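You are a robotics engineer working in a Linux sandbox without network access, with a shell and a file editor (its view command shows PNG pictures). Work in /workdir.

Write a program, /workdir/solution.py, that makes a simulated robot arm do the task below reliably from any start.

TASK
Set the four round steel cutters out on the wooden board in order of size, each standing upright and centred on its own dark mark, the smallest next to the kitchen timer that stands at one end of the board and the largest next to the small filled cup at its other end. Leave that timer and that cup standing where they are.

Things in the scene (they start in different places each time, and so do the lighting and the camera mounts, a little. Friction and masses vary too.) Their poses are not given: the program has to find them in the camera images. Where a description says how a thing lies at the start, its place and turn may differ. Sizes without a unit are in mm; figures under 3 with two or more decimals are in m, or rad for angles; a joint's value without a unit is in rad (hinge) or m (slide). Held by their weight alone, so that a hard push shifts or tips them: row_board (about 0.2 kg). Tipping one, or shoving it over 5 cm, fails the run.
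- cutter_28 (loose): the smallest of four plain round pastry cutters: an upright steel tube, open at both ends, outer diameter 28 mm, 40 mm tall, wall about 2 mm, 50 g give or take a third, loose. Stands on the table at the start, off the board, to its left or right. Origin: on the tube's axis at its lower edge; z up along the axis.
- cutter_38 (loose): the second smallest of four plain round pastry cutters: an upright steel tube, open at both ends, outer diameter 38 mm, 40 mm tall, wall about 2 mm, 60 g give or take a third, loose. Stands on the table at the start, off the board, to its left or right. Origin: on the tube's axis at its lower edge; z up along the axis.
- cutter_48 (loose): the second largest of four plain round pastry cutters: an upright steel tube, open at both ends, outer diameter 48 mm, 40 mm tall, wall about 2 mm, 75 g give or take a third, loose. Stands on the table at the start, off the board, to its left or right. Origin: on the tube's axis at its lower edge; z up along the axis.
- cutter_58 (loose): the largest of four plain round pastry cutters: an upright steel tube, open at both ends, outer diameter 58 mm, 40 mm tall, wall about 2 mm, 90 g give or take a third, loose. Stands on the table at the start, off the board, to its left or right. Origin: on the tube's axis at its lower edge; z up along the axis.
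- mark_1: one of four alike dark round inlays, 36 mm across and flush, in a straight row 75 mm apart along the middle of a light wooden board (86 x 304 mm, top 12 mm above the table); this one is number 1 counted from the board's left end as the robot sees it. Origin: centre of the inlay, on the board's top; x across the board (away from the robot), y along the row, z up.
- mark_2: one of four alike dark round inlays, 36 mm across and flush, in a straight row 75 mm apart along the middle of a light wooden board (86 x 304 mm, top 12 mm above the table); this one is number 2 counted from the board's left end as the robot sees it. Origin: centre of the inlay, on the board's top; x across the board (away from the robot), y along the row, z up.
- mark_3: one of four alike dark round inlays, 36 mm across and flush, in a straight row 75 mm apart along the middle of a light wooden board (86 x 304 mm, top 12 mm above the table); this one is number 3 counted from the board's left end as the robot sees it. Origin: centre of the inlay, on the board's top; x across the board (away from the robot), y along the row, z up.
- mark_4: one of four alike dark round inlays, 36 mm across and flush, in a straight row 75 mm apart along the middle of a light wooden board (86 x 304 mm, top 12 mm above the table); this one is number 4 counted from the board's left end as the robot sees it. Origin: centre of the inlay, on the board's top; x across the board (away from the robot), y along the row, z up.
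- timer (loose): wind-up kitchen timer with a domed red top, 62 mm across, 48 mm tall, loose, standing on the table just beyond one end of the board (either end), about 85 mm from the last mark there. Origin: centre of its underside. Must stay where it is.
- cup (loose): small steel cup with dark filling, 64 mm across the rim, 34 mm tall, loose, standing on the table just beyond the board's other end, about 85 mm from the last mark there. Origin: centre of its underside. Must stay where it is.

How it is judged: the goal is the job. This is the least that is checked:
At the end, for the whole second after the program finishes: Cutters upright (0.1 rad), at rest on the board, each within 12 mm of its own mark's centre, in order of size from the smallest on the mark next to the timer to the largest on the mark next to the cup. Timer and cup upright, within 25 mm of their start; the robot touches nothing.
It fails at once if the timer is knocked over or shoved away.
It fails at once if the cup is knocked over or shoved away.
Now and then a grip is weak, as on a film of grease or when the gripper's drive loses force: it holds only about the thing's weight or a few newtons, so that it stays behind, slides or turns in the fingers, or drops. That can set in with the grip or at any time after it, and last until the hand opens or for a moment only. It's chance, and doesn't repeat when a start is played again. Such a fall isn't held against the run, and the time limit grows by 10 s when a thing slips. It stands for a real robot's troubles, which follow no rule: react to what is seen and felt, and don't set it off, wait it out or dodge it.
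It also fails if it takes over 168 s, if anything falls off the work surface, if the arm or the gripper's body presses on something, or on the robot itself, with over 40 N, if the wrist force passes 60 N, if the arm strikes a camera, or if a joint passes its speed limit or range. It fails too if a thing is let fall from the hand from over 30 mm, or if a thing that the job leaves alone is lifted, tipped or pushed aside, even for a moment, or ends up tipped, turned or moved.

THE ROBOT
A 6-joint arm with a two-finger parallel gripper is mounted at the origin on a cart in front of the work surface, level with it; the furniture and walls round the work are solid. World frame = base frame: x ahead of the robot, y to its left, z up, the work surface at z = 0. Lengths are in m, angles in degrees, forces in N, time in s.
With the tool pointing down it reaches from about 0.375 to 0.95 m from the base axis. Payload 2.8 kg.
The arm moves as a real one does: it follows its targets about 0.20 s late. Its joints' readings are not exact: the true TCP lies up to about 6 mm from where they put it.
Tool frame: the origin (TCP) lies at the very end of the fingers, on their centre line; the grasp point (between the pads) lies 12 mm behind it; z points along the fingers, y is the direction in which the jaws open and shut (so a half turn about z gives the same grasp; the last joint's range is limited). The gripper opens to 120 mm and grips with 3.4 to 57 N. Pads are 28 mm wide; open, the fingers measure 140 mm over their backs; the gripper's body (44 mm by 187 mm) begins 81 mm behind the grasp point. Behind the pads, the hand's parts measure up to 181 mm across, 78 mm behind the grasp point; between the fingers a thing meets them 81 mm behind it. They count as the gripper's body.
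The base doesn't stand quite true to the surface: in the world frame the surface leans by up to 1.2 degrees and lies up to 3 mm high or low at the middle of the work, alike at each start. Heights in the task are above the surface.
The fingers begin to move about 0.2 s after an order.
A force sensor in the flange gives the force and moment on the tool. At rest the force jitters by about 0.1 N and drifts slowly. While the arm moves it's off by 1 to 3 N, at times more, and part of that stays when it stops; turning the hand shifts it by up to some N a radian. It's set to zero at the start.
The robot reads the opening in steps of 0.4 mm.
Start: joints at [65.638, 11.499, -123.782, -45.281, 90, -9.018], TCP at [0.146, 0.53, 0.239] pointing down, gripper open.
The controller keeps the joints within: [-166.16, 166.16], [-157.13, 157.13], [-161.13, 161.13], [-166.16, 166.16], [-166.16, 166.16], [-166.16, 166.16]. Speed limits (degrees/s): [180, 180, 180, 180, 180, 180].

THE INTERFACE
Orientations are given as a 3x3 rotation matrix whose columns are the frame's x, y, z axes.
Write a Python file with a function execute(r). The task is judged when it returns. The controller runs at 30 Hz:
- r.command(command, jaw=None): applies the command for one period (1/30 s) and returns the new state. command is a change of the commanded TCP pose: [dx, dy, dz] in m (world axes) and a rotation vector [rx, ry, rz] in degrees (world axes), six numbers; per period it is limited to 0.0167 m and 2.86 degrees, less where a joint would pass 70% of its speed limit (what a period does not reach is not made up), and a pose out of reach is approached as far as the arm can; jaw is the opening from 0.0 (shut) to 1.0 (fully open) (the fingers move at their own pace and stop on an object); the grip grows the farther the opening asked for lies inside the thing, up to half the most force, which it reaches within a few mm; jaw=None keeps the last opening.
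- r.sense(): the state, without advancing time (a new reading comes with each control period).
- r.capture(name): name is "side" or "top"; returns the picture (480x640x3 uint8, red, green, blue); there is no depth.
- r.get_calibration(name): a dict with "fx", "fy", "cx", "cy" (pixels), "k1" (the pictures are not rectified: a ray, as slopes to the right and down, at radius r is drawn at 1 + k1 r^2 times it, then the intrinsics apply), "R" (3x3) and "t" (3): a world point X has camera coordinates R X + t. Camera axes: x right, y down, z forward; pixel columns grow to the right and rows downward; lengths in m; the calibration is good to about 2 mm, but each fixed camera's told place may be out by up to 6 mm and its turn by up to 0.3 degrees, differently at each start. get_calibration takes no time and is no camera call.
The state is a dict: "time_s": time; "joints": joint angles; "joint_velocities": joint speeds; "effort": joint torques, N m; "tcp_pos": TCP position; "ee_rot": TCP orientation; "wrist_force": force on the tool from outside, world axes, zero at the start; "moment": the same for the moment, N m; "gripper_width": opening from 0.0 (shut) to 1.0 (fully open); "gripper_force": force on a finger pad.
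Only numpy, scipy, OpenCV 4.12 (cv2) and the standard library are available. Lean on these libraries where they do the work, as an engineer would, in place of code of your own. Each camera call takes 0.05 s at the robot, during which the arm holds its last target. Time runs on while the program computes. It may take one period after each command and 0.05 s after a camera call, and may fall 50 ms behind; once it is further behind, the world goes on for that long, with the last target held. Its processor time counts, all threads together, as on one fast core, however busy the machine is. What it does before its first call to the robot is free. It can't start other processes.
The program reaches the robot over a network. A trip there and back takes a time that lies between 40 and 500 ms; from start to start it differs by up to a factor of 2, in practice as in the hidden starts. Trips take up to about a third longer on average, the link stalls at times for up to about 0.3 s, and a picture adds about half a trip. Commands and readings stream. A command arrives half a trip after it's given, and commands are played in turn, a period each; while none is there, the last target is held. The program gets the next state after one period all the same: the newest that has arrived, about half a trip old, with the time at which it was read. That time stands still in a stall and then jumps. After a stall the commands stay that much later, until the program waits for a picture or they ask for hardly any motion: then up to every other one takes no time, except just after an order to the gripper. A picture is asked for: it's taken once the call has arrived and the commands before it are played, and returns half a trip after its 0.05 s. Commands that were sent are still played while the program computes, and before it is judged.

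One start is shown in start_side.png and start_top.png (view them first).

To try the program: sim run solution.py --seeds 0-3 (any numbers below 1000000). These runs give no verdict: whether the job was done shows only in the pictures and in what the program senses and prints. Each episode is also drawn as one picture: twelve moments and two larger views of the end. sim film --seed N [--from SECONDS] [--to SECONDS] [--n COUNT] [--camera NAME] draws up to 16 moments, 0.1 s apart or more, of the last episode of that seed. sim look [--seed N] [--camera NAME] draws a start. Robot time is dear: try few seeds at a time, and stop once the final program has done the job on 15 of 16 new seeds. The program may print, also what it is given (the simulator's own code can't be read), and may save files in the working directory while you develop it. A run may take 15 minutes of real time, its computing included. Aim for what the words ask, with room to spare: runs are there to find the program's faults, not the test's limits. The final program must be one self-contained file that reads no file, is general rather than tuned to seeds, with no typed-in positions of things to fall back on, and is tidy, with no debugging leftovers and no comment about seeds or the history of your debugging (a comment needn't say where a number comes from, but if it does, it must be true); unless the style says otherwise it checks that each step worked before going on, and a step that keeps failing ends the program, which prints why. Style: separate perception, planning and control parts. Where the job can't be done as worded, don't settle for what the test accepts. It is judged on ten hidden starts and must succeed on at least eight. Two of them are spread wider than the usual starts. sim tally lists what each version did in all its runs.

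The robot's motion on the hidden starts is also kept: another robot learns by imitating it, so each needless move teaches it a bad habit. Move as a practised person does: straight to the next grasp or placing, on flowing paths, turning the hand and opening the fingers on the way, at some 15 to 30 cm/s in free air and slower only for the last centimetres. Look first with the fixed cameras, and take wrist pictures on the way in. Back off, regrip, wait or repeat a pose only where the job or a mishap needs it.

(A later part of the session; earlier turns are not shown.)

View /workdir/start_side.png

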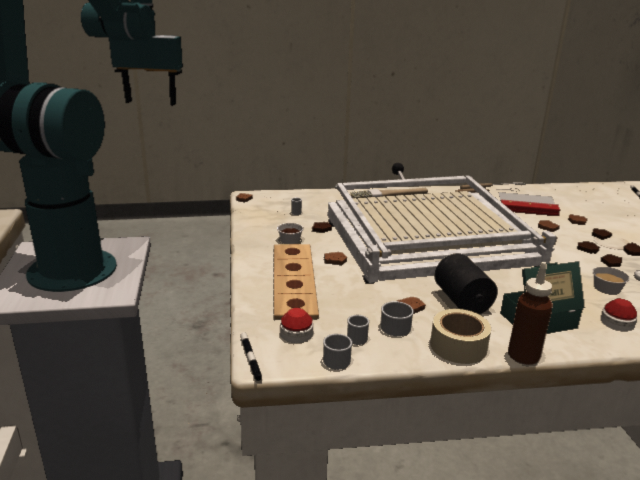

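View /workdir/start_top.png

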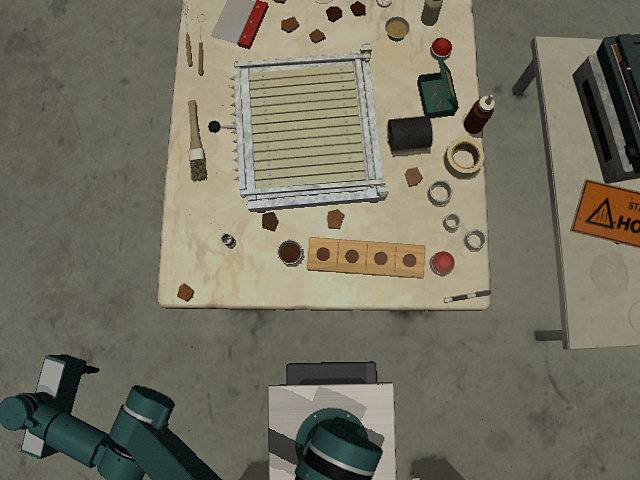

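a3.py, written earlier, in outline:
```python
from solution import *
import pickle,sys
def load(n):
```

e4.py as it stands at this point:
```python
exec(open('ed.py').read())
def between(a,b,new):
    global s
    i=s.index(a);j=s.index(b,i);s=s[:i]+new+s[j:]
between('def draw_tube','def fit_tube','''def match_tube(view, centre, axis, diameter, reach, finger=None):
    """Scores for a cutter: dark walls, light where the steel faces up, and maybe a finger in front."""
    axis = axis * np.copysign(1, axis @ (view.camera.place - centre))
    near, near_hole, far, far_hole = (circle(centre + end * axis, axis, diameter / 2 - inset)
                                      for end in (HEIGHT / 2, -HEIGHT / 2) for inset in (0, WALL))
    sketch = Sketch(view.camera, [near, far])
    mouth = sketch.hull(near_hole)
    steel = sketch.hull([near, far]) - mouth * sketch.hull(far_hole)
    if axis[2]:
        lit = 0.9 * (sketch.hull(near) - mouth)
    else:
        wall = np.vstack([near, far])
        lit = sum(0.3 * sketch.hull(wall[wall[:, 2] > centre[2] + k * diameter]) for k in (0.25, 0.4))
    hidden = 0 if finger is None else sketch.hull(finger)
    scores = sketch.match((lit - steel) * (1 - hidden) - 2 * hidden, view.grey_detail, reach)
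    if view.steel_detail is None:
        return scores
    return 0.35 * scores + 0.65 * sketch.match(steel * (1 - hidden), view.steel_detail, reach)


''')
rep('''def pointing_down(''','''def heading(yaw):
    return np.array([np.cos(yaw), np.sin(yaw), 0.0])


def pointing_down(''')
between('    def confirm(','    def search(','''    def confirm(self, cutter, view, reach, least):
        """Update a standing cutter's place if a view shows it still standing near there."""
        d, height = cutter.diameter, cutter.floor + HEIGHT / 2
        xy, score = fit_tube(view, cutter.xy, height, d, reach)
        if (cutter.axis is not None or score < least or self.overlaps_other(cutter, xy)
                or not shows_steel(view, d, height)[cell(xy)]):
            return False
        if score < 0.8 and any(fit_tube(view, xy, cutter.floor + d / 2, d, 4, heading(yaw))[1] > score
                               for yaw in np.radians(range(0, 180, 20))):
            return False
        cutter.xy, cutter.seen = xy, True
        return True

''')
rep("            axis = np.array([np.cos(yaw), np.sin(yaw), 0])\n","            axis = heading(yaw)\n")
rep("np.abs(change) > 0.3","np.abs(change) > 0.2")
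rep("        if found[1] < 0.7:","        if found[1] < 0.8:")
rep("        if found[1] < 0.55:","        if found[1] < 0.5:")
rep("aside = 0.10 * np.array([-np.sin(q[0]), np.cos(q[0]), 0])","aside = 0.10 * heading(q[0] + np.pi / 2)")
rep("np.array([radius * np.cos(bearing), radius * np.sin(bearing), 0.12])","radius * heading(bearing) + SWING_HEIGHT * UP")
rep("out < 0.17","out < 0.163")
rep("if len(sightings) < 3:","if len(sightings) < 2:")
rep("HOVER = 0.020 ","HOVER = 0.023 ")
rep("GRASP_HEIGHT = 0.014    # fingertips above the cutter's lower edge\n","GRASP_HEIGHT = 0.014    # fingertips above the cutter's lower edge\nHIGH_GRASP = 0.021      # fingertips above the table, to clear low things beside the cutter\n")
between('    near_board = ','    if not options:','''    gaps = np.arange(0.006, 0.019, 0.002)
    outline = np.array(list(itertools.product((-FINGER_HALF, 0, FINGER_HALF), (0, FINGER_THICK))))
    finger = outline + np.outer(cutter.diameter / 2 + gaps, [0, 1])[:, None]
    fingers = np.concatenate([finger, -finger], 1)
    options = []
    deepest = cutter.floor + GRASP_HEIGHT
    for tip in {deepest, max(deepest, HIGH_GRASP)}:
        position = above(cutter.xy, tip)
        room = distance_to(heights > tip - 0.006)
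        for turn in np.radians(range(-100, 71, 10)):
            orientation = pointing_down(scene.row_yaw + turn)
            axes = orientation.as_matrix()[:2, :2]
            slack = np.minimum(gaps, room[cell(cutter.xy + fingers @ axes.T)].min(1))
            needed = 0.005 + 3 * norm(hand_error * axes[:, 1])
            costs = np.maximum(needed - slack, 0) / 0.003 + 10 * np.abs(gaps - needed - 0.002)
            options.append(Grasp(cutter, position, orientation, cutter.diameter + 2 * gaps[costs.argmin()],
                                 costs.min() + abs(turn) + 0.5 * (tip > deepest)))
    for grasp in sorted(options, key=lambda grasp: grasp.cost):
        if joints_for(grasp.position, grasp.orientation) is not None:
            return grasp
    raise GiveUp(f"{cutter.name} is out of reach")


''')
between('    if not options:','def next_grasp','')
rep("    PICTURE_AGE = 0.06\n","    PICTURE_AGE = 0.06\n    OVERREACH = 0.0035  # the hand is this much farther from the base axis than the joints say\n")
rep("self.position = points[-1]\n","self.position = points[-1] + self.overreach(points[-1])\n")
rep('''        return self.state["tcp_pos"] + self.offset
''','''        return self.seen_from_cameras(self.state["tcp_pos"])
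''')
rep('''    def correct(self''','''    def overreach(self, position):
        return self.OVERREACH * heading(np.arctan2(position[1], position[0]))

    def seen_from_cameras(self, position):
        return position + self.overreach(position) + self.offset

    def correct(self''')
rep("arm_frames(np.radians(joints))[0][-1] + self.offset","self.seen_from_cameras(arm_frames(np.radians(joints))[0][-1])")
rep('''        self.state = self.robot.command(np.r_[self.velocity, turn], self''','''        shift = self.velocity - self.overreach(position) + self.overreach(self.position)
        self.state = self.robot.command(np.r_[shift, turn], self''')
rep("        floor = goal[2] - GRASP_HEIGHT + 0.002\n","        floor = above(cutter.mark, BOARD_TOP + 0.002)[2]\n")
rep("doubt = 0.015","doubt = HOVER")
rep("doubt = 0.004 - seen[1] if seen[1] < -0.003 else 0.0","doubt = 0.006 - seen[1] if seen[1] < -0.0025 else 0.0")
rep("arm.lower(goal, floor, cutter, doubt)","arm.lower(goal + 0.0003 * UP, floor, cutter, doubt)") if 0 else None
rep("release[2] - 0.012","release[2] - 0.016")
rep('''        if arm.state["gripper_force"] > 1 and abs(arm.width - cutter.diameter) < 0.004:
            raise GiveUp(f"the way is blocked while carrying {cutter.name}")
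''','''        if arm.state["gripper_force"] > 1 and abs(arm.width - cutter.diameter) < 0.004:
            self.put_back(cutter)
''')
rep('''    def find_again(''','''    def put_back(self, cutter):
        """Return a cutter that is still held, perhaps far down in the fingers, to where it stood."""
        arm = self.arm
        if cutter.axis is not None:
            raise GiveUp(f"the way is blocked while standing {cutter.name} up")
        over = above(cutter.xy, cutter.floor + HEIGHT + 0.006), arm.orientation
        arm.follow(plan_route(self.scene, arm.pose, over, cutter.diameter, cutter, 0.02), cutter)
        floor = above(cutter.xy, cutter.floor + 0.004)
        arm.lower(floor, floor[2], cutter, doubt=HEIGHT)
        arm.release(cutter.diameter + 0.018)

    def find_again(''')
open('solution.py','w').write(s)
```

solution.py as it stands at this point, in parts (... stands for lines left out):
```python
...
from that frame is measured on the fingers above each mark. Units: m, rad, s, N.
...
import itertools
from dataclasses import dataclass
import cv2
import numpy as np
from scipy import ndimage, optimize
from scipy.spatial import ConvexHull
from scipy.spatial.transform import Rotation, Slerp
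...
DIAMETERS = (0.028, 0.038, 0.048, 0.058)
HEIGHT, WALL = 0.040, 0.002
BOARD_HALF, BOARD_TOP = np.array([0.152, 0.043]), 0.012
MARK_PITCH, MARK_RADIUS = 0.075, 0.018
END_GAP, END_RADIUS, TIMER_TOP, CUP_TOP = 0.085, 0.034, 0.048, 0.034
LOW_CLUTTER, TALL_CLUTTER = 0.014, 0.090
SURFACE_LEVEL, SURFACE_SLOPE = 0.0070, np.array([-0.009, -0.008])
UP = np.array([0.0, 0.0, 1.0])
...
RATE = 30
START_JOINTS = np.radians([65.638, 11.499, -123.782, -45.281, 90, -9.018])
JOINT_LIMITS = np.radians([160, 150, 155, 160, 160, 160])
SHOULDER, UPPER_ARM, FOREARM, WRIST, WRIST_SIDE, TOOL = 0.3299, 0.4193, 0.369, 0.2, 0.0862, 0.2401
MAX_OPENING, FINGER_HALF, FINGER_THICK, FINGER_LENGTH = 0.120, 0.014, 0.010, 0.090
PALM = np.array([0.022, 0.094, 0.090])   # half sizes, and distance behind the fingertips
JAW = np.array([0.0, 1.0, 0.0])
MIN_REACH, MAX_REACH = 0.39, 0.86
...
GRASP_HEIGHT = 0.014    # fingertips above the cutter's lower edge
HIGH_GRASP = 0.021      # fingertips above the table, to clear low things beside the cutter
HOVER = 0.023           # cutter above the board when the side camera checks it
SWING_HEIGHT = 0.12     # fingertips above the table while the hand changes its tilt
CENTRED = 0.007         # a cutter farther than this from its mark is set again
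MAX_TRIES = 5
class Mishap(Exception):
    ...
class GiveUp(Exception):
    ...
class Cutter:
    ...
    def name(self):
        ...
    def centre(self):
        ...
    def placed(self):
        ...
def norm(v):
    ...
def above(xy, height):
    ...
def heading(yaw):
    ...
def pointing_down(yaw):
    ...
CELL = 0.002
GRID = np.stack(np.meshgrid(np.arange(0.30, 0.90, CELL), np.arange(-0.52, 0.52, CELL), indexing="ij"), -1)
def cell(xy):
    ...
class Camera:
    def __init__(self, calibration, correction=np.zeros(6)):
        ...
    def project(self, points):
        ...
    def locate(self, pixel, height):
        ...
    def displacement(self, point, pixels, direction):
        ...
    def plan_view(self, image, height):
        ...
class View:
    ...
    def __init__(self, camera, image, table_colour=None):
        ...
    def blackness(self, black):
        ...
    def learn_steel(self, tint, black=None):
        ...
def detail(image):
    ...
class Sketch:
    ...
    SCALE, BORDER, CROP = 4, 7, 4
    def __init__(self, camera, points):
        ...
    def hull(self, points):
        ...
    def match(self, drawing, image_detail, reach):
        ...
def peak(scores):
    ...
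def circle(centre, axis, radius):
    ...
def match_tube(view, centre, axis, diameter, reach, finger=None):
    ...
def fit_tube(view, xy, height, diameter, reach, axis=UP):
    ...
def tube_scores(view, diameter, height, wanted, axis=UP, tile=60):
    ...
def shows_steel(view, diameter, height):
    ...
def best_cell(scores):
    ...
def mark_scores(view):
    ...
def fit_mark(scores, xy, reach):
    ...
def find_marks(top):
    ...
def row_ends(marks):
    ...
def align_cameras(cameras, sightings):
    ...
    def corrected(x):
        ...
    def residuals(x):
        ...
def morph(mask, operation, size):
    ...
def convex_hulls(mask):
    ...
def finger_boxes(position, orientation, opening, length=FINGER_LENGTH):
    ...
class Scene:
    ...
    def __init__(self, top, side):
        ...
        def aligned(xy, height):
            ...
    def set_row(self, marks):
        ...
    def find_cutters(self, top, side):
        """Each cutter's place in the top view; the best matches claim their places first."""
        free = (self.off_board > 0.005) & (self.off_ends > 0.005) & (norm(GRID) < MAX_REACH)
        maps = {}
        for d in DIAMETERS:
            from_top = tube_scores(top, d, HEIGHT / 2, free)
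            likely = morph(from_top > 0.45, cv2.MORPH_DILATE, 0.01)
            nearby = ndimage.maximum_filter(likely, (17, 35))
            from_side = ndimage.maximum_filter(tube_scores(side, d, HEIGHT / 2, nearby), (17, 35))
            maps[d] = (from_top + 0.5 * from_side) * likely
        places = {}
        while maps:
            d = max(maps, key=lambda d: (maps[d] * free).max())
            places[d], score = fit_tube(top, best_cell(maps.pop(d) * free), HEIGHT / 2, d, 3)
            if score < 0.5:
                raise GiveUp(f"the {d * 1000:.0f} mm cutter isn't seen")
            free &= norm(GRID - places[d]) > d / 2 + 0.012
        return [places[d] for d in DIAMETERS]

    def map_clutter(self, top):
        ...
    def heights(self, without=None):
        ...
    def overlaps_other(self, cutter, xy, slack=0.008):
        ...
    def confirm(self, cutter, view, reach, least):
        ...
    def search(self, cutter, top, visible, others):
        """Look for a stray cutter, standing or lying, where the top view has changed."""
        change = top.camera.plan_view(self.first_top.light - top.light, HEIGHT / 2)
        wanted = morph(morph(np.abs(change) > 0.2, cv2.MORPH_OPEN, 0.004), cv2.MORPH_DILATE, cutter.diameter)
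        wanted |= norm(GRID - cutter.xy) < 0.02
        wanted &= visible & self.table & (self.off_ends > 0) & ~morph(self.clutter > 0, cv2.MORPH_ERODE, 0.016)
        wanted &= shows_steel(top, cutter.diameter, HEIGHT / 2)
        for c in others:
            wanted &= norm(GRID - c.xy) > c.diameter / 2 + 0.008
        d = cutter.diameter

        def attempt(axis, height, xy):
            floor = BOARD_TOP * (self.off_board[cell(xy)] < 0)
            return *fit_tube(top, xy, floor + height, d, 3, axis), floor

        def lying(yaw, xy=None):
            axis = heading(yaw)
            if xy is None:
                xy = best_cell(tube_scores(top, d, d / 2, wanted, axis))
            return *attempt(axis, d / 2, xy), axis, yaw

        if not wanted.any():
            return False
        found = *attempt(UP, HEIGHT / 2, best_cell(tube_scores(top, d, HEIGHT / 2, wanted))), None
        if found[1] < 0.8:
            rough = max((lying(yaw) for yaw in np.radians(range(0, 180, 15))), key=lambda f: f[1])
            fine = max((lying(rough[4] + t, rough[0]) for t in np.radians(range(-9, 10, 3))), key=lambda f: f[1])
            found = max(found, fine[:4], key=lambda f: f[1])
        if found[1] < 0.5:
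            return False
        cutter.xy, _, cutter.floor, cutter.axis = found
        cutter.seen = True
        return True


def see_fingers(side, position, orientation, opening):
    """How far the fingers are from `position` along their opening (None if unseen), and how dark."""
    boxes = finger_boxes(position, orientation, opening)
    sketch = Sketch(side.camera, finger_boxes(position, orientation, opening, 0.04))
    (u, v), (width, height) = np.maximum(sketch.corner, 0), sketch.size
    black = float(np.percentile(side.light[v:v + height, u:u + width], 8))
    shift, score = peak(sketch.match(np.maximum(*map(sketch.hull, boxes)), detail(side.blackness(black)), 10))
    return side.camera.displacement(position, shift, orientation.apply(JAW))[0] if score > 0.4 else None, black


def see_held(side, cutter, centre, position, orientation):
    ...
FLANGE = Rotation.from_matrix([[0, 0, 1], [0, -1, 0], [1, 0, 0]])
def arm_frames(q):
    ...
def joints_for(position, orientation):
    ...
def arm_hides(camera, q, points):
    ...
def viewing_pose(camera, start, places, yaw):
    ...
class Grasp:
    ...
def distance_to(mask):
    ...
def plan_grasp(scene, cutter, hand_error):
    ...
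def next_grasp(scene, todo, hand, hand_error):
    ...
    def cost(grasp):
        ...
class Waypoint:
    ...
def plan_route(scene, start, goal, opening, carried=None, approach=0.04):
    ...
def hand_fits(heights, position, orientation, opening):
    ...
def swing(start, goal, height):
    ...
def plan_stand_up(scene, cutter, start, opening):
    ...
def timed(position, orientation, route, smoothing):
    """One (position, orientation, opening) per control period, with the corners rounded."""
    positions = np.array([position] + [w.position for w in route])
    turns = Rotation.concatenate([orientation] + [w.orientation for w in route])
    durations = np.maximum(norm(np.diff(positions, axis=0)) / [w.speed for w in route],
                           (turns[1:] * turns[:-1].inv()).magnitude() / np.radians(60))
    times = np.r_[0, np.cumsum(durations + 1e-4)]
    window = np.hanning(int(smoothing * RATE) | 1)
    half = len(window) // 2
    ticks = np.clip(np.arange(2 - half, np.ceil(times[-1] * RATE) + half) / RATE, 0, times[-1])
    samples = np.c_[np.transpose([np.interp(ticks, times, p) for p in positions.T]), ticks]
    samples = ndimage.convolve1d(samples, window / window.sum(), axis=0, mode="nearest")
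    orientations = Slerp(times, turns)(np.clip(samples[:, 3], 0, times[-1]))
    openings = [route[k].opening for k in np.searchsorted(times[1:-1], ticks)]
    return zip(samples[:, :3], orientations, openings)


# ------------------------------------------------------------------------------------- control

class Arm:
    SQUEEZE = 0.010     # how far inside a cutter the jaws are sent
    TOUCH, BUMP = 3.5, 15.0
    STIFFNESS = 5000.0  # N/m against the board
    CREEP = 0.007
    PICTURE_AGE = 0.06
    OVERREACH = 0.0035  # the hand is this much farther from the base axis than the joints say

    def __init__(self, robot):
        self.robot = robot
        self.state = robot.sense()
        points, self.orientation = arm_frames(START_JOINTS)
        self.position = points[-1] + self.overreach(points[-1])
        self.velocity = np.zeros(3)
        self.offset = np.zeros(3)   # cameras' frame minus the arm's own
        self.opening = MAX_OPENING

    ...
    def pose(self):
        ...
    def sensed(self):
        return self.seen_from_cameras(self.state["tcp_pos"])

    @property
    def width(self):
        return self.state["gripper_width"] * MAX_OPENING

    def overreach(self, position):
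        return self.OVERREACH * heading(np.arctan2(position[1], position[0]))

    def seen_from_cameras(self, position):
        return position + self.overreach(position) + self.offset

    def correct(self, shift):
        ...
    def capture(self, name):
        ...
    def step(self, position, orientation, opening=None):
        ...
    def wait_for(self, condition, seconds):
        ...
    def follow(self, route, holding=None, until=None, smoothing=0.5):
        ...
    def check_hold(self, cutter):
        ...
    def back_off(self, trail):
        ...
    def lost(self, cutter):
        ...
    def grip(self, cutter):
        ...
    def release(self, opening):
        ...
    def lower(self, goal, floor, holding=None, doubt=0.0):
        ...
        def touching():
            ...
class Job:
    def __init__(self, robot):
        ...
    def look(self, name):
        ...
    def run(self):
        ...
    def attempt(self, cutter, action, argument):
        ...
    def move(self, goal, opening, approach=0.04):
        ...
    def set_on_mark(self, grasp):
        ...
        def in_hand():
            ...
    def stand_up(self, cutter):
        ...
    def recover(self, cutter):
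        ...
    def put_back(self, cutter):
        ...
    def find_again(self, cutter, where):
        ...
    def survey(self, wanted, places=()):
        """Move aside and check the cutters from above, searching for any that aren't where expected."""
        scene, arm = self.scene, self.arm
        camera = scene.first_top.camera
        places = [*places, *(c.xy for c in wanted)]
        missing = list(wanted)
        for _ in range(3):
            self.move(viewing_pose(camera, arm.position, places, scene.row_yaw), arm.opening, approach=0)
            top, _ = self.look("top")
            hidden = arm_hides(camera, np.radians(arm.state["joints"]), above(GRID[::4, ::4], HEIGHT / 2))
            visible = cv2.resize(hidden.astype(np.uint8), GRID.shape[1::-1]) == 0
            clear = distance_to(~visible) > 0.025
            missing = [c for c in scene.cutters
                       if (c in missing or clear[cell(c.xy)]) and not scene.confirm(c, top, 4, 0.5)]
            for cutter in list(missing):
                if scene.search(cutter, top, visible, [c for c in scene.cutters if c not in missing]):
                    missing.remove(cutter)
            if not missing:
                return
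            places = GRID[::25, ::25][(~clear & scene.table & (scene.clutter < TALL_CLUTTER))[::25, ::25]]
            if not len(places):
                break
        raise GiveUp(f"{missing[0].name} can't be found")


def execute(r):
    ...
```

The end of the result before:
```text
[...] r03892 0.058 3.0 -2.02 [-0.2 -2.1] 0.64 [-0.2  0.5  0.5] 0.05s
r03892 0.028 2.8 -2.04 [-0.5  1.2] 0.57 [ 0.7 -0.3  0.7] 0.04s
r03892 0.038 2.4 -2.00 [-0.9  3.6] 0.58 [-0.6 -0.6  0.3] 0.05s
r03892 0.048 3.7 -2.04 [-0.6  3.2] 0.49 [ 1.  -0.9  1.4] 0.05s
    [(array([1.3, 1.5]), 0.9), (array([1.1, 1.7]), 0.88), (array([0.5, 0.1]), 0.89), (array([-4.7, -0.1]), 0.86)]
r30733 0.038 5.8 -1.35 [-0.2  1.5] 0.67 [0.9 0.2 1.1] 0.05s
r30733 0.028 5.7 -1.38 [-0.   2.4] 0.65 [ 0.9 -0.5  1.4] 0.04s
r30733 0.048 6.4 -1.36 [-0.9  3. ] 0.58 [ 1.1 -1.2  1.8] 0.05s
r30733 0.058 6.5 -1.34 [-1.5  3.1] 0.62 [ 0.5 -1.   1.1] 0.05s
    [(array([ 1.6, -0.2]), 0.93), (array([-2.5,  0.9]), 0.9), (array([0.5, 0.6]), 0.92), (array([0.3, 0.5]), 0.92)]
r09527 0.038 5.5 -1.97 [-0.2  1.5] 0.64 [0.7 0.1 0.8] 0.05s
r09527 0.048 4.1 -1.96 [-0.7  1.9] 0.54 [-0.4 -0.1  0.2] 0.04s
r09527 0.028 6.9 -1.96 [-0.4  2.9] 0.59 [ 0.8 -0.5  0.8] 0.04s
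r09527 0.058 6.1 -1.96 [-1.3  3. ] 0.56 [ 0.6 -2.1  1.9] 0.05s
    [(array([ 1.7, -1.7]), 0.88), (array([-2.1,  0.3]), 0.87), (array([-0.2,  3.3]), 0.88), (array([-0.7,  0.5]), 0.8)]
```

```bash
cd /workdir; cat > e6.py <<'E'
exec(open('ed.py').read())
rep("    OVERREACH = 0.0035  # the hand is this much farther from the base axis than the joints say\n","    BIAS_OUT, BIAS_UP = 0.0035, 0.004   # the hand is this much farther out and higher than the joints say\n")
rep("self.OVERREACH * heading(np.arctan2(position[1], position[0]))","self.BIAS_OUT * heading(np.arctan2(position[1], position[0])) + self.BIAS_UP * UP")
s=s.replace("overreach(","bias(")
rep("if score > 0.4 else None, black","if score > 0.3 else None, black")
rep("scene.confirm(c, top, 4, 0.5)","scene.confirm(c, top, 4, 0.6)")
rep("        if found[1] < 0.5:","        if found[1] < 0.55:")
rep("            if score < 0.5:","            if score < 0.55:")
open('solution.py','w').write(s)
E
python3 e6.py; cat solution.py rec_tail.py > dev.py; sim run dev.py --seeds 200-207
```

```text
seed 200: ran (40.9 s, 0.68 s of it while the program computed)
  peaks (forces smoothed over 0.04 s; joint_speed as a share of its limit): {'wrist_N': 31.08, 'joint_speed': 0.22}
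  printed:
       see_fingers [-1.8000e+00 -1.8554e+03]
       see_held [-0.3  0.9]
       lower ('the 58 mm cutter', array([610., 336.]), array([478., -10.])) t 8.9 True doubt 0.0 n 31 dz 1.4 F 4.3
       see_fingers [-1.3000e+00 -1.8711e+03]
       see_held [-0.1 -1.3]
       lower ('the 28 mm cutter', array([ 433., -382.]), array([470., 214.])) t 17.9 True doubt 0.0 n 41 dz 1.0 F 3.8
       see_fingers [ 8.0000e-01 -1.8554e+03]
       see_held [-0.3 -0.9]
       lower ('the 38 mm cutter', array([ 545., -400.]), array([473., 140.])) t 27.6 True doubt 0.0 n 32 dz 4.6 F 15.1
       see_fingers [    0.  -1871.1]
       see_held [-1.4  1.5]
       lower ('the 48 mm cutter', array([ 498., -337.]), array([475.,  65.])) t 36.6 True doubt 0.0 n 33 dz 1.1 F 3.6
    Done: the cutters are seen 1.2, 2.1, 1.8, 2.3 mm from their marks.
    r60552
seed 201: ran (38.13 s, 0.6 s of it while the program computed)
  peaks (forces smoothed over 0.04 s; joint_speed as a share of its limit): {'wrist_N': 15.88, 'joint_speed': 0.21}
  printed:
       see_fingers [    3.8 -1192.7]
       see_held [-0.1  0.1]
       lower ('the 38 mm cutter', array([526., 419.]), array([441.,  29.])) t 9.0 True doubt 0.0 n 35 dz 1.8 F 13.6
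       see_fingers [    0.  -1216.5]
       see_held [-0.3  1.6]
       lower ('the 58 mm cutter', array([ 505., -331.]), array([436., 179.])) t 17.7 True doubt 0.0 n 35 dz 1.0 F 3.8
       see_fingers [ 4.0000e-01 -1.1906e+03]
       see_held [-0.4  4.1]
       lower ('the 48 mm cutter', array([ 637., -276.]), array([438., 105.])) t 26.3 True doubt 0.0 n 34 dz 1.1 F 4.1
       see_fingers [-5.0000e-01 -1.2165e+03]
       see_held [-0.2  2.7]
       lower ('the 28 mm cutter', array([ 429., -350.]), array([443., -45.])) t 34.2 True doubt 0.0 n 31 dz 1.4 F 3.6
    Done: the cutters are seen 1.5, 0.7, 1.4, 0.7 mm from their marks.
    r10549
seed 202: ran (37.28 s, 0.65 s of it while the program computed)
  peaks (forces smoothed over 0.04 s; joint_speed as a share of its limit): {'wrist_N': 12.51, 'joint_speed': 0.24}
  printed:
       see_fingers [ 1.3000e+00 -1.7417e+03]
       see_held [ 0.4 -0.3]
       lower ('the 58 mm cutter', array([524., 293.]), array([419., 201.])) t 8.4 True doubt 0.0 n 34 dz 0.9 F 4.2
       see_fingers [-3.0000e-01 -1.7794e+03]
       see_held [0.1 2.8]
       lower ('the 48 mm cutter', array([ 527., -211.]), array([432., 127.])) t 16.7 True doubt 0.0 n 37 dz 0.7 F 4.1
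       see_fingers [-1.7000e+00 -1.8186e+03]
       see_held [0.1 3. ]
       lower ('the 38 mm cutter', array([ 425., -280.]), array([446.,  53.])) t 25.0 True doubt 0.0 n 38 dz 1.0 F 4.4
       see_fingers [    2.9 -1818.6]
       see_held [0.4 3.7]
       lower ('the 28 mm cutter', array([ 641., -322.]), array([460., -21.])) t 33.2 True doubt 0.0 n 33 dz 1.2 F 4.5
    Done: the cutters are seen 2.9, 3.4, 2.1, 1.6 mm from their marks.
    r03301
seed 203: ran (34.95 s, 0.63 s of it while the program computed)
  peaks (forces smoothed over 0.04 s; joint_speed as a share of its limit): {'wrist_N': 10.34, 'joint_speed': 0.21}
  printed:
       see_fingers [ 3.0000e-01 -1.7368e+03]
       see_held [-0.2 -0.4]
       lower ('the 58 mm cutter', array([559., 322.]), array([ 419., -121.])) t 8.8 True doubt 0.0 n 32 dz 1.2 F 4.9
       see_fingers [-1.5000e+00 -1.7676e+03]
       see_held [0.  0.6]
       lower ('the 28 mm cutter', array([ 516., -232.]), array([479.,  95.])) t 15.8 True doubt 0.0 n 41 dz 0.7 F 3.7
       see_fingers [ 1.5000e+00 -1.7635e+03]
       see_held [0.  3.4]
       lower ('the 38 mm cutter', array([ 449., -335.]), array([460.,  23.])) t 23.6 True doubt 0.0 n 30 dz 1.1 F 4.1
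       see_fingers [ 5.0000e-01 -1.7519e+03]
       see_held [0.2 2.7]
       lower ('the 48 mm cutter', array([ 547., -320.]), array([439., -50.])) t 31.0 True doubt 0.0 n 31 dz 1.3 F 4.3
    Done: the cutters are seen 0.8, 1.3, 1.5, 2.3 mm from their marks.
    r22414
seed 204: ran (35.83 s, 0.54 s of it while the program computed)
  peaks (forces smoothed over 0.04 s; joint_speed as a share of its limit): {'wrist_N': 17.71, 'joint_speed': 0.41}
  printed:
       see_fingers [    4.1 -1608.1]
       see_held [0.  2.4]
       lower ('the 38 mm cutter', array([569., 305.]), array([483., 120.])) t 8.0 True doubt 0.0 n 31 dz 1.2 F 4.4
       see_fingers [-3.0000e-01 -1.6411e+03]
       see_held [0.6 1.3]
       lower ('the 28 mm cutter', array([ 514., -301.]), array([490., 195.])) t 16.6 True doubt 0.0 n 38 dz 0.7 F 4.6
       see_fingers [ 5.0000e-01 -1.5217e+03]
       see_held [-0. -0.]
       lower ('the 48 mm cutter', array([ 585., -283.]), array([476.,  46.])) t 24.5 True doubt 0.0 n 31 dz 2.3 F 13.6
       see_fingers [-5.0000e-01 -1.5839e+03]
       see_held [-0.3  1.4]
       lower ('the 58 mm cutter', array([ 563., -384.]), array([469., -29.])) t 32.1 True doubt 0.0 n 30 dz 1.2 F 4.8
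    Done: the cutters are seen 1.1, 1.5, 1.6, 0.1 mm from their marks.
    r22596
seed 205: ran (40.26 s, 0.7 s of it while the program computed)
  peaks (forces smoothed over 0.04 s; joint_speed as a share of its limit): {'wrist_N': 20.48, 'joint_speed': 0.24}
  printed:
       see_fingers [-8.0000e-01 -1.6177e+03]
       see_held [-1.3  1.6]
       lower ('the 58 mm cutter', array([617., 297.]), array([502., -75.])) t 9.2 True doubt 0.0 n 34 dz 1.1 F 4.9
       see_fingers [   -2.3 -1632.8]
       see_held [0.4 0.6]
       lower ('the 28 mm cutter', array([ 442., -399.]), array([448., 143.])) t 19.5 True doubt 0.0 n 91 dz -8.3 F 7.5
       see_fingers [-3.0000e-01 -1.6563e+03]
       see_held [1.2 1.8]
       lower ('the 38 mm cutter', array([ 527., -250.]), array([466.,  70.])) t 27.8 True doubt 0.0 n 37 dz 0.8 F 4.3
       see_fingers [ 1.1000e+00 -1.6485e+03]
       see_held [-0.4  2.5]
       lower ('the 48 mm cutter', array([ 511., -321.]), array([484.,  -3.])) t 35.8 True doubt 0.0 n 37 dz 1.1 F 4.5
    Done: the cutters are seen 3.9, 1.7, 3.3, 3.5 mm from their marks.
    r88516
seed 206: ran (44.08 s, 0.81 s of it while the program computed)
  peaks (forces smoothed over 0.04 s; joint_speed as a share of its limit): {'wrist_N': 11.66, 'joint_speed': 0.21}
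  printed:
    5.6 s: the 58 mm cutter slipped out
       see_fingers [-9.0000e-01 -1.1447e+03]
       see_held [-0.1  4. ]
       lower ('the 58 mm cutter', array([526., 344.]), array([448., 207.])) t 11.9 True doubt 0.0 n 36 dz 1.0 F 5.3
    17.7 s: the 48 mm cutter slipped out
       see_fingers [ 7.0000e-01 -1.1894e+03]
       see_held [0.1 2. ]
       lower ('the 48 mm cutter', array([ 598., -362.]), array([450., 132.])) t 25.0 True doubt 0.0 n 32 dz 1.3 F 3.7
       see_fingers [-3.0000e-01 -1.1991e+03]
       see_held [-0.3  1.9]
       lower ('the 38 mm cutter', array([ 496., -202.]), array([451.,  58.])) t 32.5 True doubt 0.0 n 36 dz 0.8 F 4.4
       see_fingers [ 1.0000e-01 -1.2029e+03]
       see_held [-0.1  1.9]
       lower ('the 28 mm cutter', array([ 471., -288.]), array([453., -17.])) t 40.0 True doubt 0.0 n 35 dz 1.0 F 3.7
    Done: the cutters are seen 0.5, 1.0, 2.1, 1.7 mm from their marks.
    r04674
seed 207: ran (41.93 s, 0.79 s of it while the program computed)
  peaks (forces smoothed over 0.04 s; joint_speed as a share of its limit): {'wrist_N': 19.32, 'joint_speed': 0.26}
  printed:
       see_fingers [   -6.6 -1458.1]
       see_held [1.3 1. ]
       lower ('the 48 mm cutter', array([485., 309.]), array([462.,  55.])) t 8.3 True doubt 0.0 n 35 dz 1.2 F 3.7
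       see_fingers [ 4.0000e-01 -1.4581e+03]
       see_held [-0.   2.2]
       lower ('the 58 mm cutter', array([ 570., -259.]), array([442., 127.])) t 16.6 True doubt 0.0 n 39 dz 0.8 F 6.3
       see_fingers [ 1.0000e+00 -1.4691e+03]
       see_held [0.4 2.3]
       lower ('the 38 mm cutter', array([ 616., -326.]), array([482., -17.])) t 24.6 True doubt 0.0 n 32 dz 1.1 F 3.9
    29.4 s: the 28 mm cutter slipped out
       see_fingers [ 2.0000e-01 -1.4691e+03]
       see_held [0.5 2.8]
       lower ('the 28 mm cutter', array([ 551., -336.]), array([503., -90.])) t 37.9 True doubt 0.0 n 94 dz -8.9 F 9.1
    Done: the cutters are seen 3.5, 1.3, 3.0, 1.9 mm from their marks.
    r26263
seed 200 drawn, picture: /workdir/pics/film_55_200.png
seed 201 drawn, picture: /workdir/pics/film_55_201.png
seed 202 drawn, picture: /workdir/pics/film_55_202.png
seed 203 drawn, picture: /workdir/pics/film_55_203.png
seed 204 drawn, picture: /workdir/pics/film_55_204.png
seed 205 drawn, picture: /workdir/pics/film_55_205.png
seed 206 drawn, picture: /workdir/pics/film_55_206.png
seed 207 drawn, picture: /workdir/pics/film_55_207.png
8 run
```

```bash
cd /workdir; cat > a4.py <<'E'
from a3 import *
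for n,hi,N,st in(('r60552',2,60,2),('r88516',1,110,4),('r26263',3,110,5),('r10549',0,50,3)):
    d=load(n);k=d['pics'][d['held'][hi][0]][3];print(n);show(d,range(k,k+N,st))
for n in('r04674','r26263','r60552','r88516'):
    d=load(n);L=d['log'];w=[(round(s['time_s'],2),round(s['gripper_force'],1),round(s['gripper_width']*120,1),round(s['tcp_pos'][2]*1e3)) for (s,c,j),(s0,_,_) in zip(L[1:],L) if j*120<s['gripper_width']*120-1 and j*120>s['gripper_width']*120-12 and s['gripper_force']<25 and abs(s['gripper_force']-s0['gripper_force'])>.5];print(n,w)
E
python3 a4.py | sed 's/np.float64//g'
```

View /workdir/pics/film_55_207.png

```text
r60552
700 26.60 [472.8 138.8  46.5] [ 0.4 -0.2  0.8] [ 0.3  0.1 -0.2] 28.0 36.3 28.5
702 26.68 [472.8 138.8  45.3] [ 0.4 -0.1  1.8] [ 0.2  0.3 -0.9] 28.0 36.3 28.5
704 26.74 [472.7 138.8  41.9] [ 0.5 -0.1  5.2] [ 0.1 -0.1 -0.9] 28.0 36.3 28.5
706 26.79 [472.6 138.8  37.3] [ 0.6 -0.   9.7] [ 0.1  0.  -1.1] 28.0 36.3 28.5
708 26.86 [472.5 138.8  32.7] [ 0.6 -0.  14.2] [-0.1  0.1 -1. ] 28.0 36.3 28.5
710 26.92 [472.4 138.8  28.6] [ 0.7  0.  18.2] [-0.1 -0.2 -0.9] 28.0 36.3 28.5
712 26.98 [472.3 138.8  26.2] [ 0.7  0.  20.7] [ 0.3 -0.1 -0.6] 28.0 36.3 28.5
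714 27.02 [472.3 138.8  24.9] [ 0.3 -0.  21.8] [ 0.3 -0.3 -1.1] 28.0 36.3 28.5
716 27.09 [472.3 138.8  24.1] [ 0.1 -0.  22.4] [ 0.6 -0.4 -0.5] 28.0 36.3 28.5
718 27.16 [472.3 138.8  23.7] [ 0.3  0.  22.5] [ 0.1  0.7 -0.5] 28.0 36.3 28.5
720 27.26 [472.3 138.8  23.6] [-0.3 -0.1 19.4] [ 0.1  0.  -0.4] 28.0 36.3 28.5
722 27.33 [472.3 138.8  23.6] [-1.5 -0.2 14.9] [-0.4 -0.3  1.1] 28.0 36.3 28.5
724 27.40 [472.3 138.8  23.6] [-2.9 -0.4 10.3] [-0.9 -0.3 -0.9] 28.0 36.3 28.5
726 27.46 [472.3 138.8  23.6] [-3.9 -0.5  6.5] [-1.1 -0.5 -1. ] 28.0 36.3 28.5
728 27.52 [472.3 138.8  23.6] [-2.3 -0.3  4.6] [-3.3 -1.   9.6] 28.0 36.3 28.5
730 27.57 [472.3 138.8  26.2] [-0.3 -0.1  2. ] [-3.2 -0.5 14.4] 28.0 36.3 28.5
732 27.60 [472.3 138.8  27.5] [0.8 0.1 0.7] [-3.8 -0.7 16. ] 56.0 36.3 28.5
734 27.67 [472.3 138.8  27.5] [2.1 0.2 0.7] [-5.8 -1.1 23.2] 56.0 36.3 28.5
736 27.79 [472.3 138.8  27.5] [3.2 0.3 0.6] [-7.1 -0.7 28.8] 56.0 36.3 28.5
738 27.86 [472.3 138.8  27.5] [3.3 0.4 0.6] [-7.9 -0.4 30.5] 56.0 36.3 28.5
740 27.93 [472.3 138.8  27.5] [3.5 0.4 0.6] [-7.1 -0.4 30. ] 56.0 36.3 28.5
742 27.99 [472.3 138.8  27.5] [3.5 0.4 0.6] [-6.9 -0.5 30.4] 56.0 36.3 28.5
744 28.06 [472.3 138.8  27.5] [3.5 0.4 0.6] [-7.2 -0.7 30.3] 56.0 36.3 28.5
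746 28.11 [472.3 138.8  27.5] [3.5 0.4 0.7] [-5.9 -0.3 26.9] 56.0 36.3 28.5
748 28.13 [472.3 138.8  27.5] [3.4 0.4 0.7] [-5.  -0.1 23.4] 56.0 36.3 28.5
750 28.20 [472.3 138.8  27.5] [ 1.9  0.2 -0.9] [ 0.3  1.1 -0.4] 56.0 39.6 0.0
752 28.27 [472.3 138.8  27.6] [-1.3 -0.2 -3.1] [-2.7  0.3 -1.8] 56.0 50.8 0.0
754 28.33 [472.3 138.8  28.2] [ 0.4 -0.1 -2.6] [ 0.3 -0.1  0.4] 56.0 54.9 0.0
756 28.47 [472.3 138.8  30.7] [ 0.1 -0.2 -4.5] [ 0.  -0.3  0.7] 56.0 56.1 0.0
758 28.53 [472.3 138.8  36.1] [-0.1  0.1 -9.5] [-0.2  0.4 -0.2] 56.0 56.1 0.0
r88516
419 16.55 [445.  141.9  46.7] [ 0.  -0.2  0.3] [-0.4  0.   0.5] 18.0 26.9 5.6
423 16.66 [445.4 142.1  42.1] [-0.4 -0.2  4.9] [-0.3 -0.2  0.7] 18.0 26.9 5.6
427 16.77 [446.3 142.3  32.9] [-1.3 -0.4 14. ] [-0.5 -0.6  0.8] 18.0 26.9 5.6
431 16.89 [446.8 142.4  26.4] [-1.8 -0.5 20.5] [-0.5 -0.2  0.9] 18.0 26.9 5.6
435 17.08 [446.8 142.4  24.3] [-1.5 -0.4 22. ] [-0.3  0.2  0.6] 18.0 26.9 5.6
439 17.19 [446.8 142.4  23.8] [-0.9 -0.3 19. ] [-0.2  0.6  0.8] 18.0 26.9 5.6
443 17.33 [446.8 142.4  23.8] [-0.7 -0.2 10.3] [0.6 0.7 0.7] 18.0 26.9 5.6
447 17.48 [446.8 142.4  23.8] [-0.5 -0.1  3.4] [-0.1  0.1  0.2] 18.0 26.9 5.6
451 17.59 [446.8 142.4  23.8] [-0.2 -0.   1.3] [0.1 0.3 1.3] 18.0 26.9 5.6
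455 17.74 [446.8 142.4  23.4] [ 0.1 -0.   1. ] [ 0.4 -0.   0.7] 18.0 26.9 5.6
459 17.86 [446.8 142.4  22.4] [ 0.1 -0.   1.7] [ 0.5 -0.2  0.7] 18.0 26.9 5.6
463 18.02 [446.8 142.4  21.5] [ 0.1 -0.   2.5] [ 0.4 -0.1  1.1] 18.0 26.9 5.6
467 18.15 [446.8 142.4  20.6] [0.1 0.  3.4] [0.9 0.3 1.3] 18.0 26.9 5.6
471 18.26 [446.8 142.4  19.6] [0.1 0.  3.8] [ 0.3 -0.2  1. ] 18.0 26.9 5.6
475 18.36 [446.8 142.4  18.7] [0.1 0.  4.1] [0.3 0.1 0.7] 18.0 26.9 5.6
479 18.45 [446.8 142.4  17.8] [ 0.1 -0.   4.4] [ 0.5 -0.3  1.2] 18.0 26.9 5.6
483 18.66 [446.8 142.4  16.8] [ 0. -0.  4.] [ 0.7 -0.2  1.7] 18.0 26.9 5.6
487 18.81 [446.8 142.4  15.9] [-0.   0.   3.9] [ 0.7 -0.1  2.3] 18.0 26.9 5.6
491 18.95 [446.8 142.4  15. ] [-0.  -0.   3.9] [ 1.1 -0.6  1.8] 18.0 26.9 5.6
495 19.07 [446.8 142.4  14. ] [-0. -0.  4.] [ 0.7 -0.4  2.3] 18.0 26.9 5.6
499 19.16 [446.8 142.4  13.1] [-0.  -0.   4.3] [ 1.1 -0.5  2. ] 18.0 26.9 5.6
503 19.27 [446.8 142.4  12.2] [-0.  -0.   4.4] [0.6 0.4 1.1] 18.0 26.9 5.6
507 19.47 [446.8 142.4  12.8] [0.2 0.  2.8] [-0.9  0.5  5. ] 18.0 26.5 28.5
511 19.57 [446.8 142.4  14.9] [0.9 0.1 0.6] [-1.3 -0.4  9.5] 46.0 26.5 28.5
515 19.71 [446.8 142.4  14.9] [1.9 0.3 0.6] [-2.2 -0.6 14.5] 46.0 26.5 28.5
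519 19.88 [446.8 142.4  14.9] [2.8 0.4 0.5] [-3.9 -0.3 21.5] 46.0 26.5 28.5
523 19.95 [446.8 142.4  14.9] [2.9 0.4 0.6] [-4.  -0.4 21.1] 46.0 26.5 28.5
527 20.15 [446.8 142.4  14.9] [ 0.1 -0.1 -2. ] [-1.2 -0.1 -1.6] 46.0 36.3 0.0
r26263
913 34.77 [504.5 -87.7  48.1] [ 0.3 -0.4  0.9] [-0.5  0.6 -0.4] 18.0 26.5 10.1
918 34.99 [504.2 -87.8  41.2] [ 0.3 -0.   7.2] [-0.5 -0.1 -0.2] 18.0 26.5 10.1
923 35.16 [503.9 -87.9  30.2] [ 0.6  0.1 18.1] [-0.6 -0.1  0.2] 18.0 26.5 10.1
928 35.33 [503.8 -87.9  26. ] [ 0.8  0.1 21.2] [ 0.2 -0.2  0. ] 18.0 26.5 10.1
933 35.48 [503.8 -87.9  25.2] [-0.8  0.7 14.5] [-0.7 -0.4 -0.4] 18.0 26.5 10.1
938 35.65 [503.8 -87.9  25.2] [-3.6  1.7  4.3] [-0.8  0.3 -0.9] 18.0 26.5 10.1
943 35.82 [503.8 -87.9  25.2] [-1.3  0.9  1.3] [-0.9 -0.2 -1.5] 18.0 26.5 10.1
948 35.97 [503.8 -87.9  24.5] [-0.2  0.4  1.3] [-1.1 -0.5  0.7] 18.0 26.5 10.1
953 36.11 [503.8 -87.9  23.3] [-0.1  0.4  2.1] [-0.9  0.1  0.9] 18.0 26.5 10.1
958 36.25 [503.8 -87.9  22.2] [-0.   0.3  3.2] [-0.8  0.2  0.8] 18.0 26.5 10.1
963 36.48 [503.8 -87.9  21. ] [0.  0.3 3.9] [-1.1 -0.3  0.5] 18.0 26.5 10.1
968 36.66 [503.8 -87.9  19.8] [0.1 0.3 4.1] [-1.2  0.5  0.8] 18.0 26.5 10.1
973 36.78 [503.8 -87.9  18.7] [0.1 0.3 4.5] [-0.8 -0.   0.1] 18.0 26.5 10.1
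978 36.99 [503.8 -87.9  17.5] [0.1 0.3 4.2] [-0.3 -0.   0.8] 18.0 26.5 10.1
983 37.17 [503.8 -87.9  16.3] [0.1 0.3 4.1] [-0.3 -0.4  1. ] 18.0 26.5 10.1
988 37.31 [503.8 -87.9  15.2] [0.1 0.4 4.3] [-0.8 -0.2  1.1] 18.0 26.5 10.1
993 37.46 [503.8 -87.9  14. ] [0.1 0.4 4.4] [-0.3 -0.3  1. ] 18.0 26.5 10.1
998 37.62 [503.8 -87.9  13.1] [0.1 0.4 4.3] [0.  0.2 0.7] 18.0 26.5 10.1
1003 37.78 [503.8 -87.9  13.1] [0.2 0.3 3.3] [-1.2  1.2  3.9] 18.0 26.5 28.5
1008 37.99 [503.8 -87.9  15.7] [ 1.5 -0.5  0.6] [-2.9  1.3 11.6] 46.0 26.5 28.5
1013 38.07 [503.8 -87.9  15.7] [ 1.9 -0.7  0.6] [-4.1  1.4 15. ] 46.0 26.5 28.5
1018 38.31 [503.8 -87.9  15.7] [ 2.5 -0.9  0.5] [-4.7  2.2 17.4] 46.0 26.5 28.5
r10549
170 7.85 [437.1  29.2  47.7] [0.4 0.1 0.7] [-0.1  0.7 -0.3] 28.0 36.3 28.5
173 7.94 [436.7  29.2  45.1] [0.8 0.1 3.1] [ 0.2  1.3 -0.1] 28.0 36.3 28.5
176 8.03 [435.5  29.2  38.6] [1.9 0.1 9.4] [ 0.1  1.2 -0.5] 28.0 36.3 28.5
179 8.13 [434.2  29.2  31.9] [ 3.1  0.1 16.1] [0.6 1.  0. ] 28.0 36.3 28.5
182 8.24 [433.5  29.1  27.4] [ 3.7  0.1 20.5] [0.7 0.7 0.4] 28.0 36.3 28.5
185 8.34 [433.4  29.1  25.7] [ 3.9  0.1 21.7] [0.9 0.6 0.4] 28.0 36.3 28.5
188 8.38 [433.4  29.1  24.9] [ 3.7  0.  21.9] [0.3 1.  0.4] 28.0 36.3 28.5
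191 8.47 [433.4  29.1  24.8] [ 3.6  0.  19.8] [ 0.2 -0.1  1. ] 28.0 36.3 28.5
194 8.61 [433.4  29.1  24.8] [ 1.7  0.  12.5] [0.2 0.5 0.8] 28.0 36.3 28.5
197 8.75 [433.4  29.1  24.8] [-0.9  0.1  4.5] [-0.8  0.9 -0.3] 28.0 36.3 28.5
200 8.82 [433.4  29.1  24.8] [-1.4  0.2  2.4] [-0.6  0.5  0.5] 28.0 36.3 28.5
203 8.92 [433.4  29.1  25.6] [-0.6  0.1  1.1] [-1.6  0.6 10.6] 28.0 36.3 28.5
206 9.04 [433.4  29.1  26. ] [-0.1  0.   0.7] [-2.3  0.5 14.9] 56.0 36.3 28.5
209 9.12 [433.4  29.1  26. ] [0.  0.  0.7] [-2.4  0.6 14.9] 56.0 36.3 28.5
212 9.20 [433.4  29.1  26. ] [0.  0.  0.7] [-2.9  0.7 15.8] 56.0 36.3 28.5
215 9.24 [433.4  29.1  26. ] [0.1 0.  0.7] [-3.   0.6 15.8] 56.0 36.3 28.5
218 9.44 [433.4  29.1  26. ] [0.1 0.  0.7] [-3.   0.5 16. ] 56.0 36.3 28.5
r04674 [(4.73, 11.4, 56.4, 10), (4.77, 5.6, 56.4, 10), (4.81, 4.4, 56.4, 10), (5.47, 0.0, 52.7, 38), (16.76, 11.9, 48.2, 15), (16.79, 5.5, 48.6, 15), (16.82, 4.5, 48.6, 15), (17.28, 3.8, 47.5, 18), (17.35, 4.1, 46.7, 27), (17.47, 0.0, 42.2, 44)]
r26263 [(28.21, 7.5, 27.7, 15), (28.44, 9.0, 26.5, 15), (28.48, 3.3, 26.9, 15), (28.55, 2.3, 26.9, 15), (29.12, 0.0, 23.9, 42), (32.23, 14.6, 26.5, 15), (32.27, 11.1, 26.5, 15), (32.32, 10.2, 26.5, 15)]
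r60552 [(22.62, 13.5, 36.3, 16), (23.34, 9.0, 36.3, 16), (23.38, 4.2, 36.3, 16), (23.41, 3.4, 36.3, 16), (31.96, 1.5, 49.7, 15)]
r88516 [(13.6, 16.0, 26.5, 27), (13.65, 6.4, 26.9, 34), (13.68, 5.8, 26.9, 38)]
```

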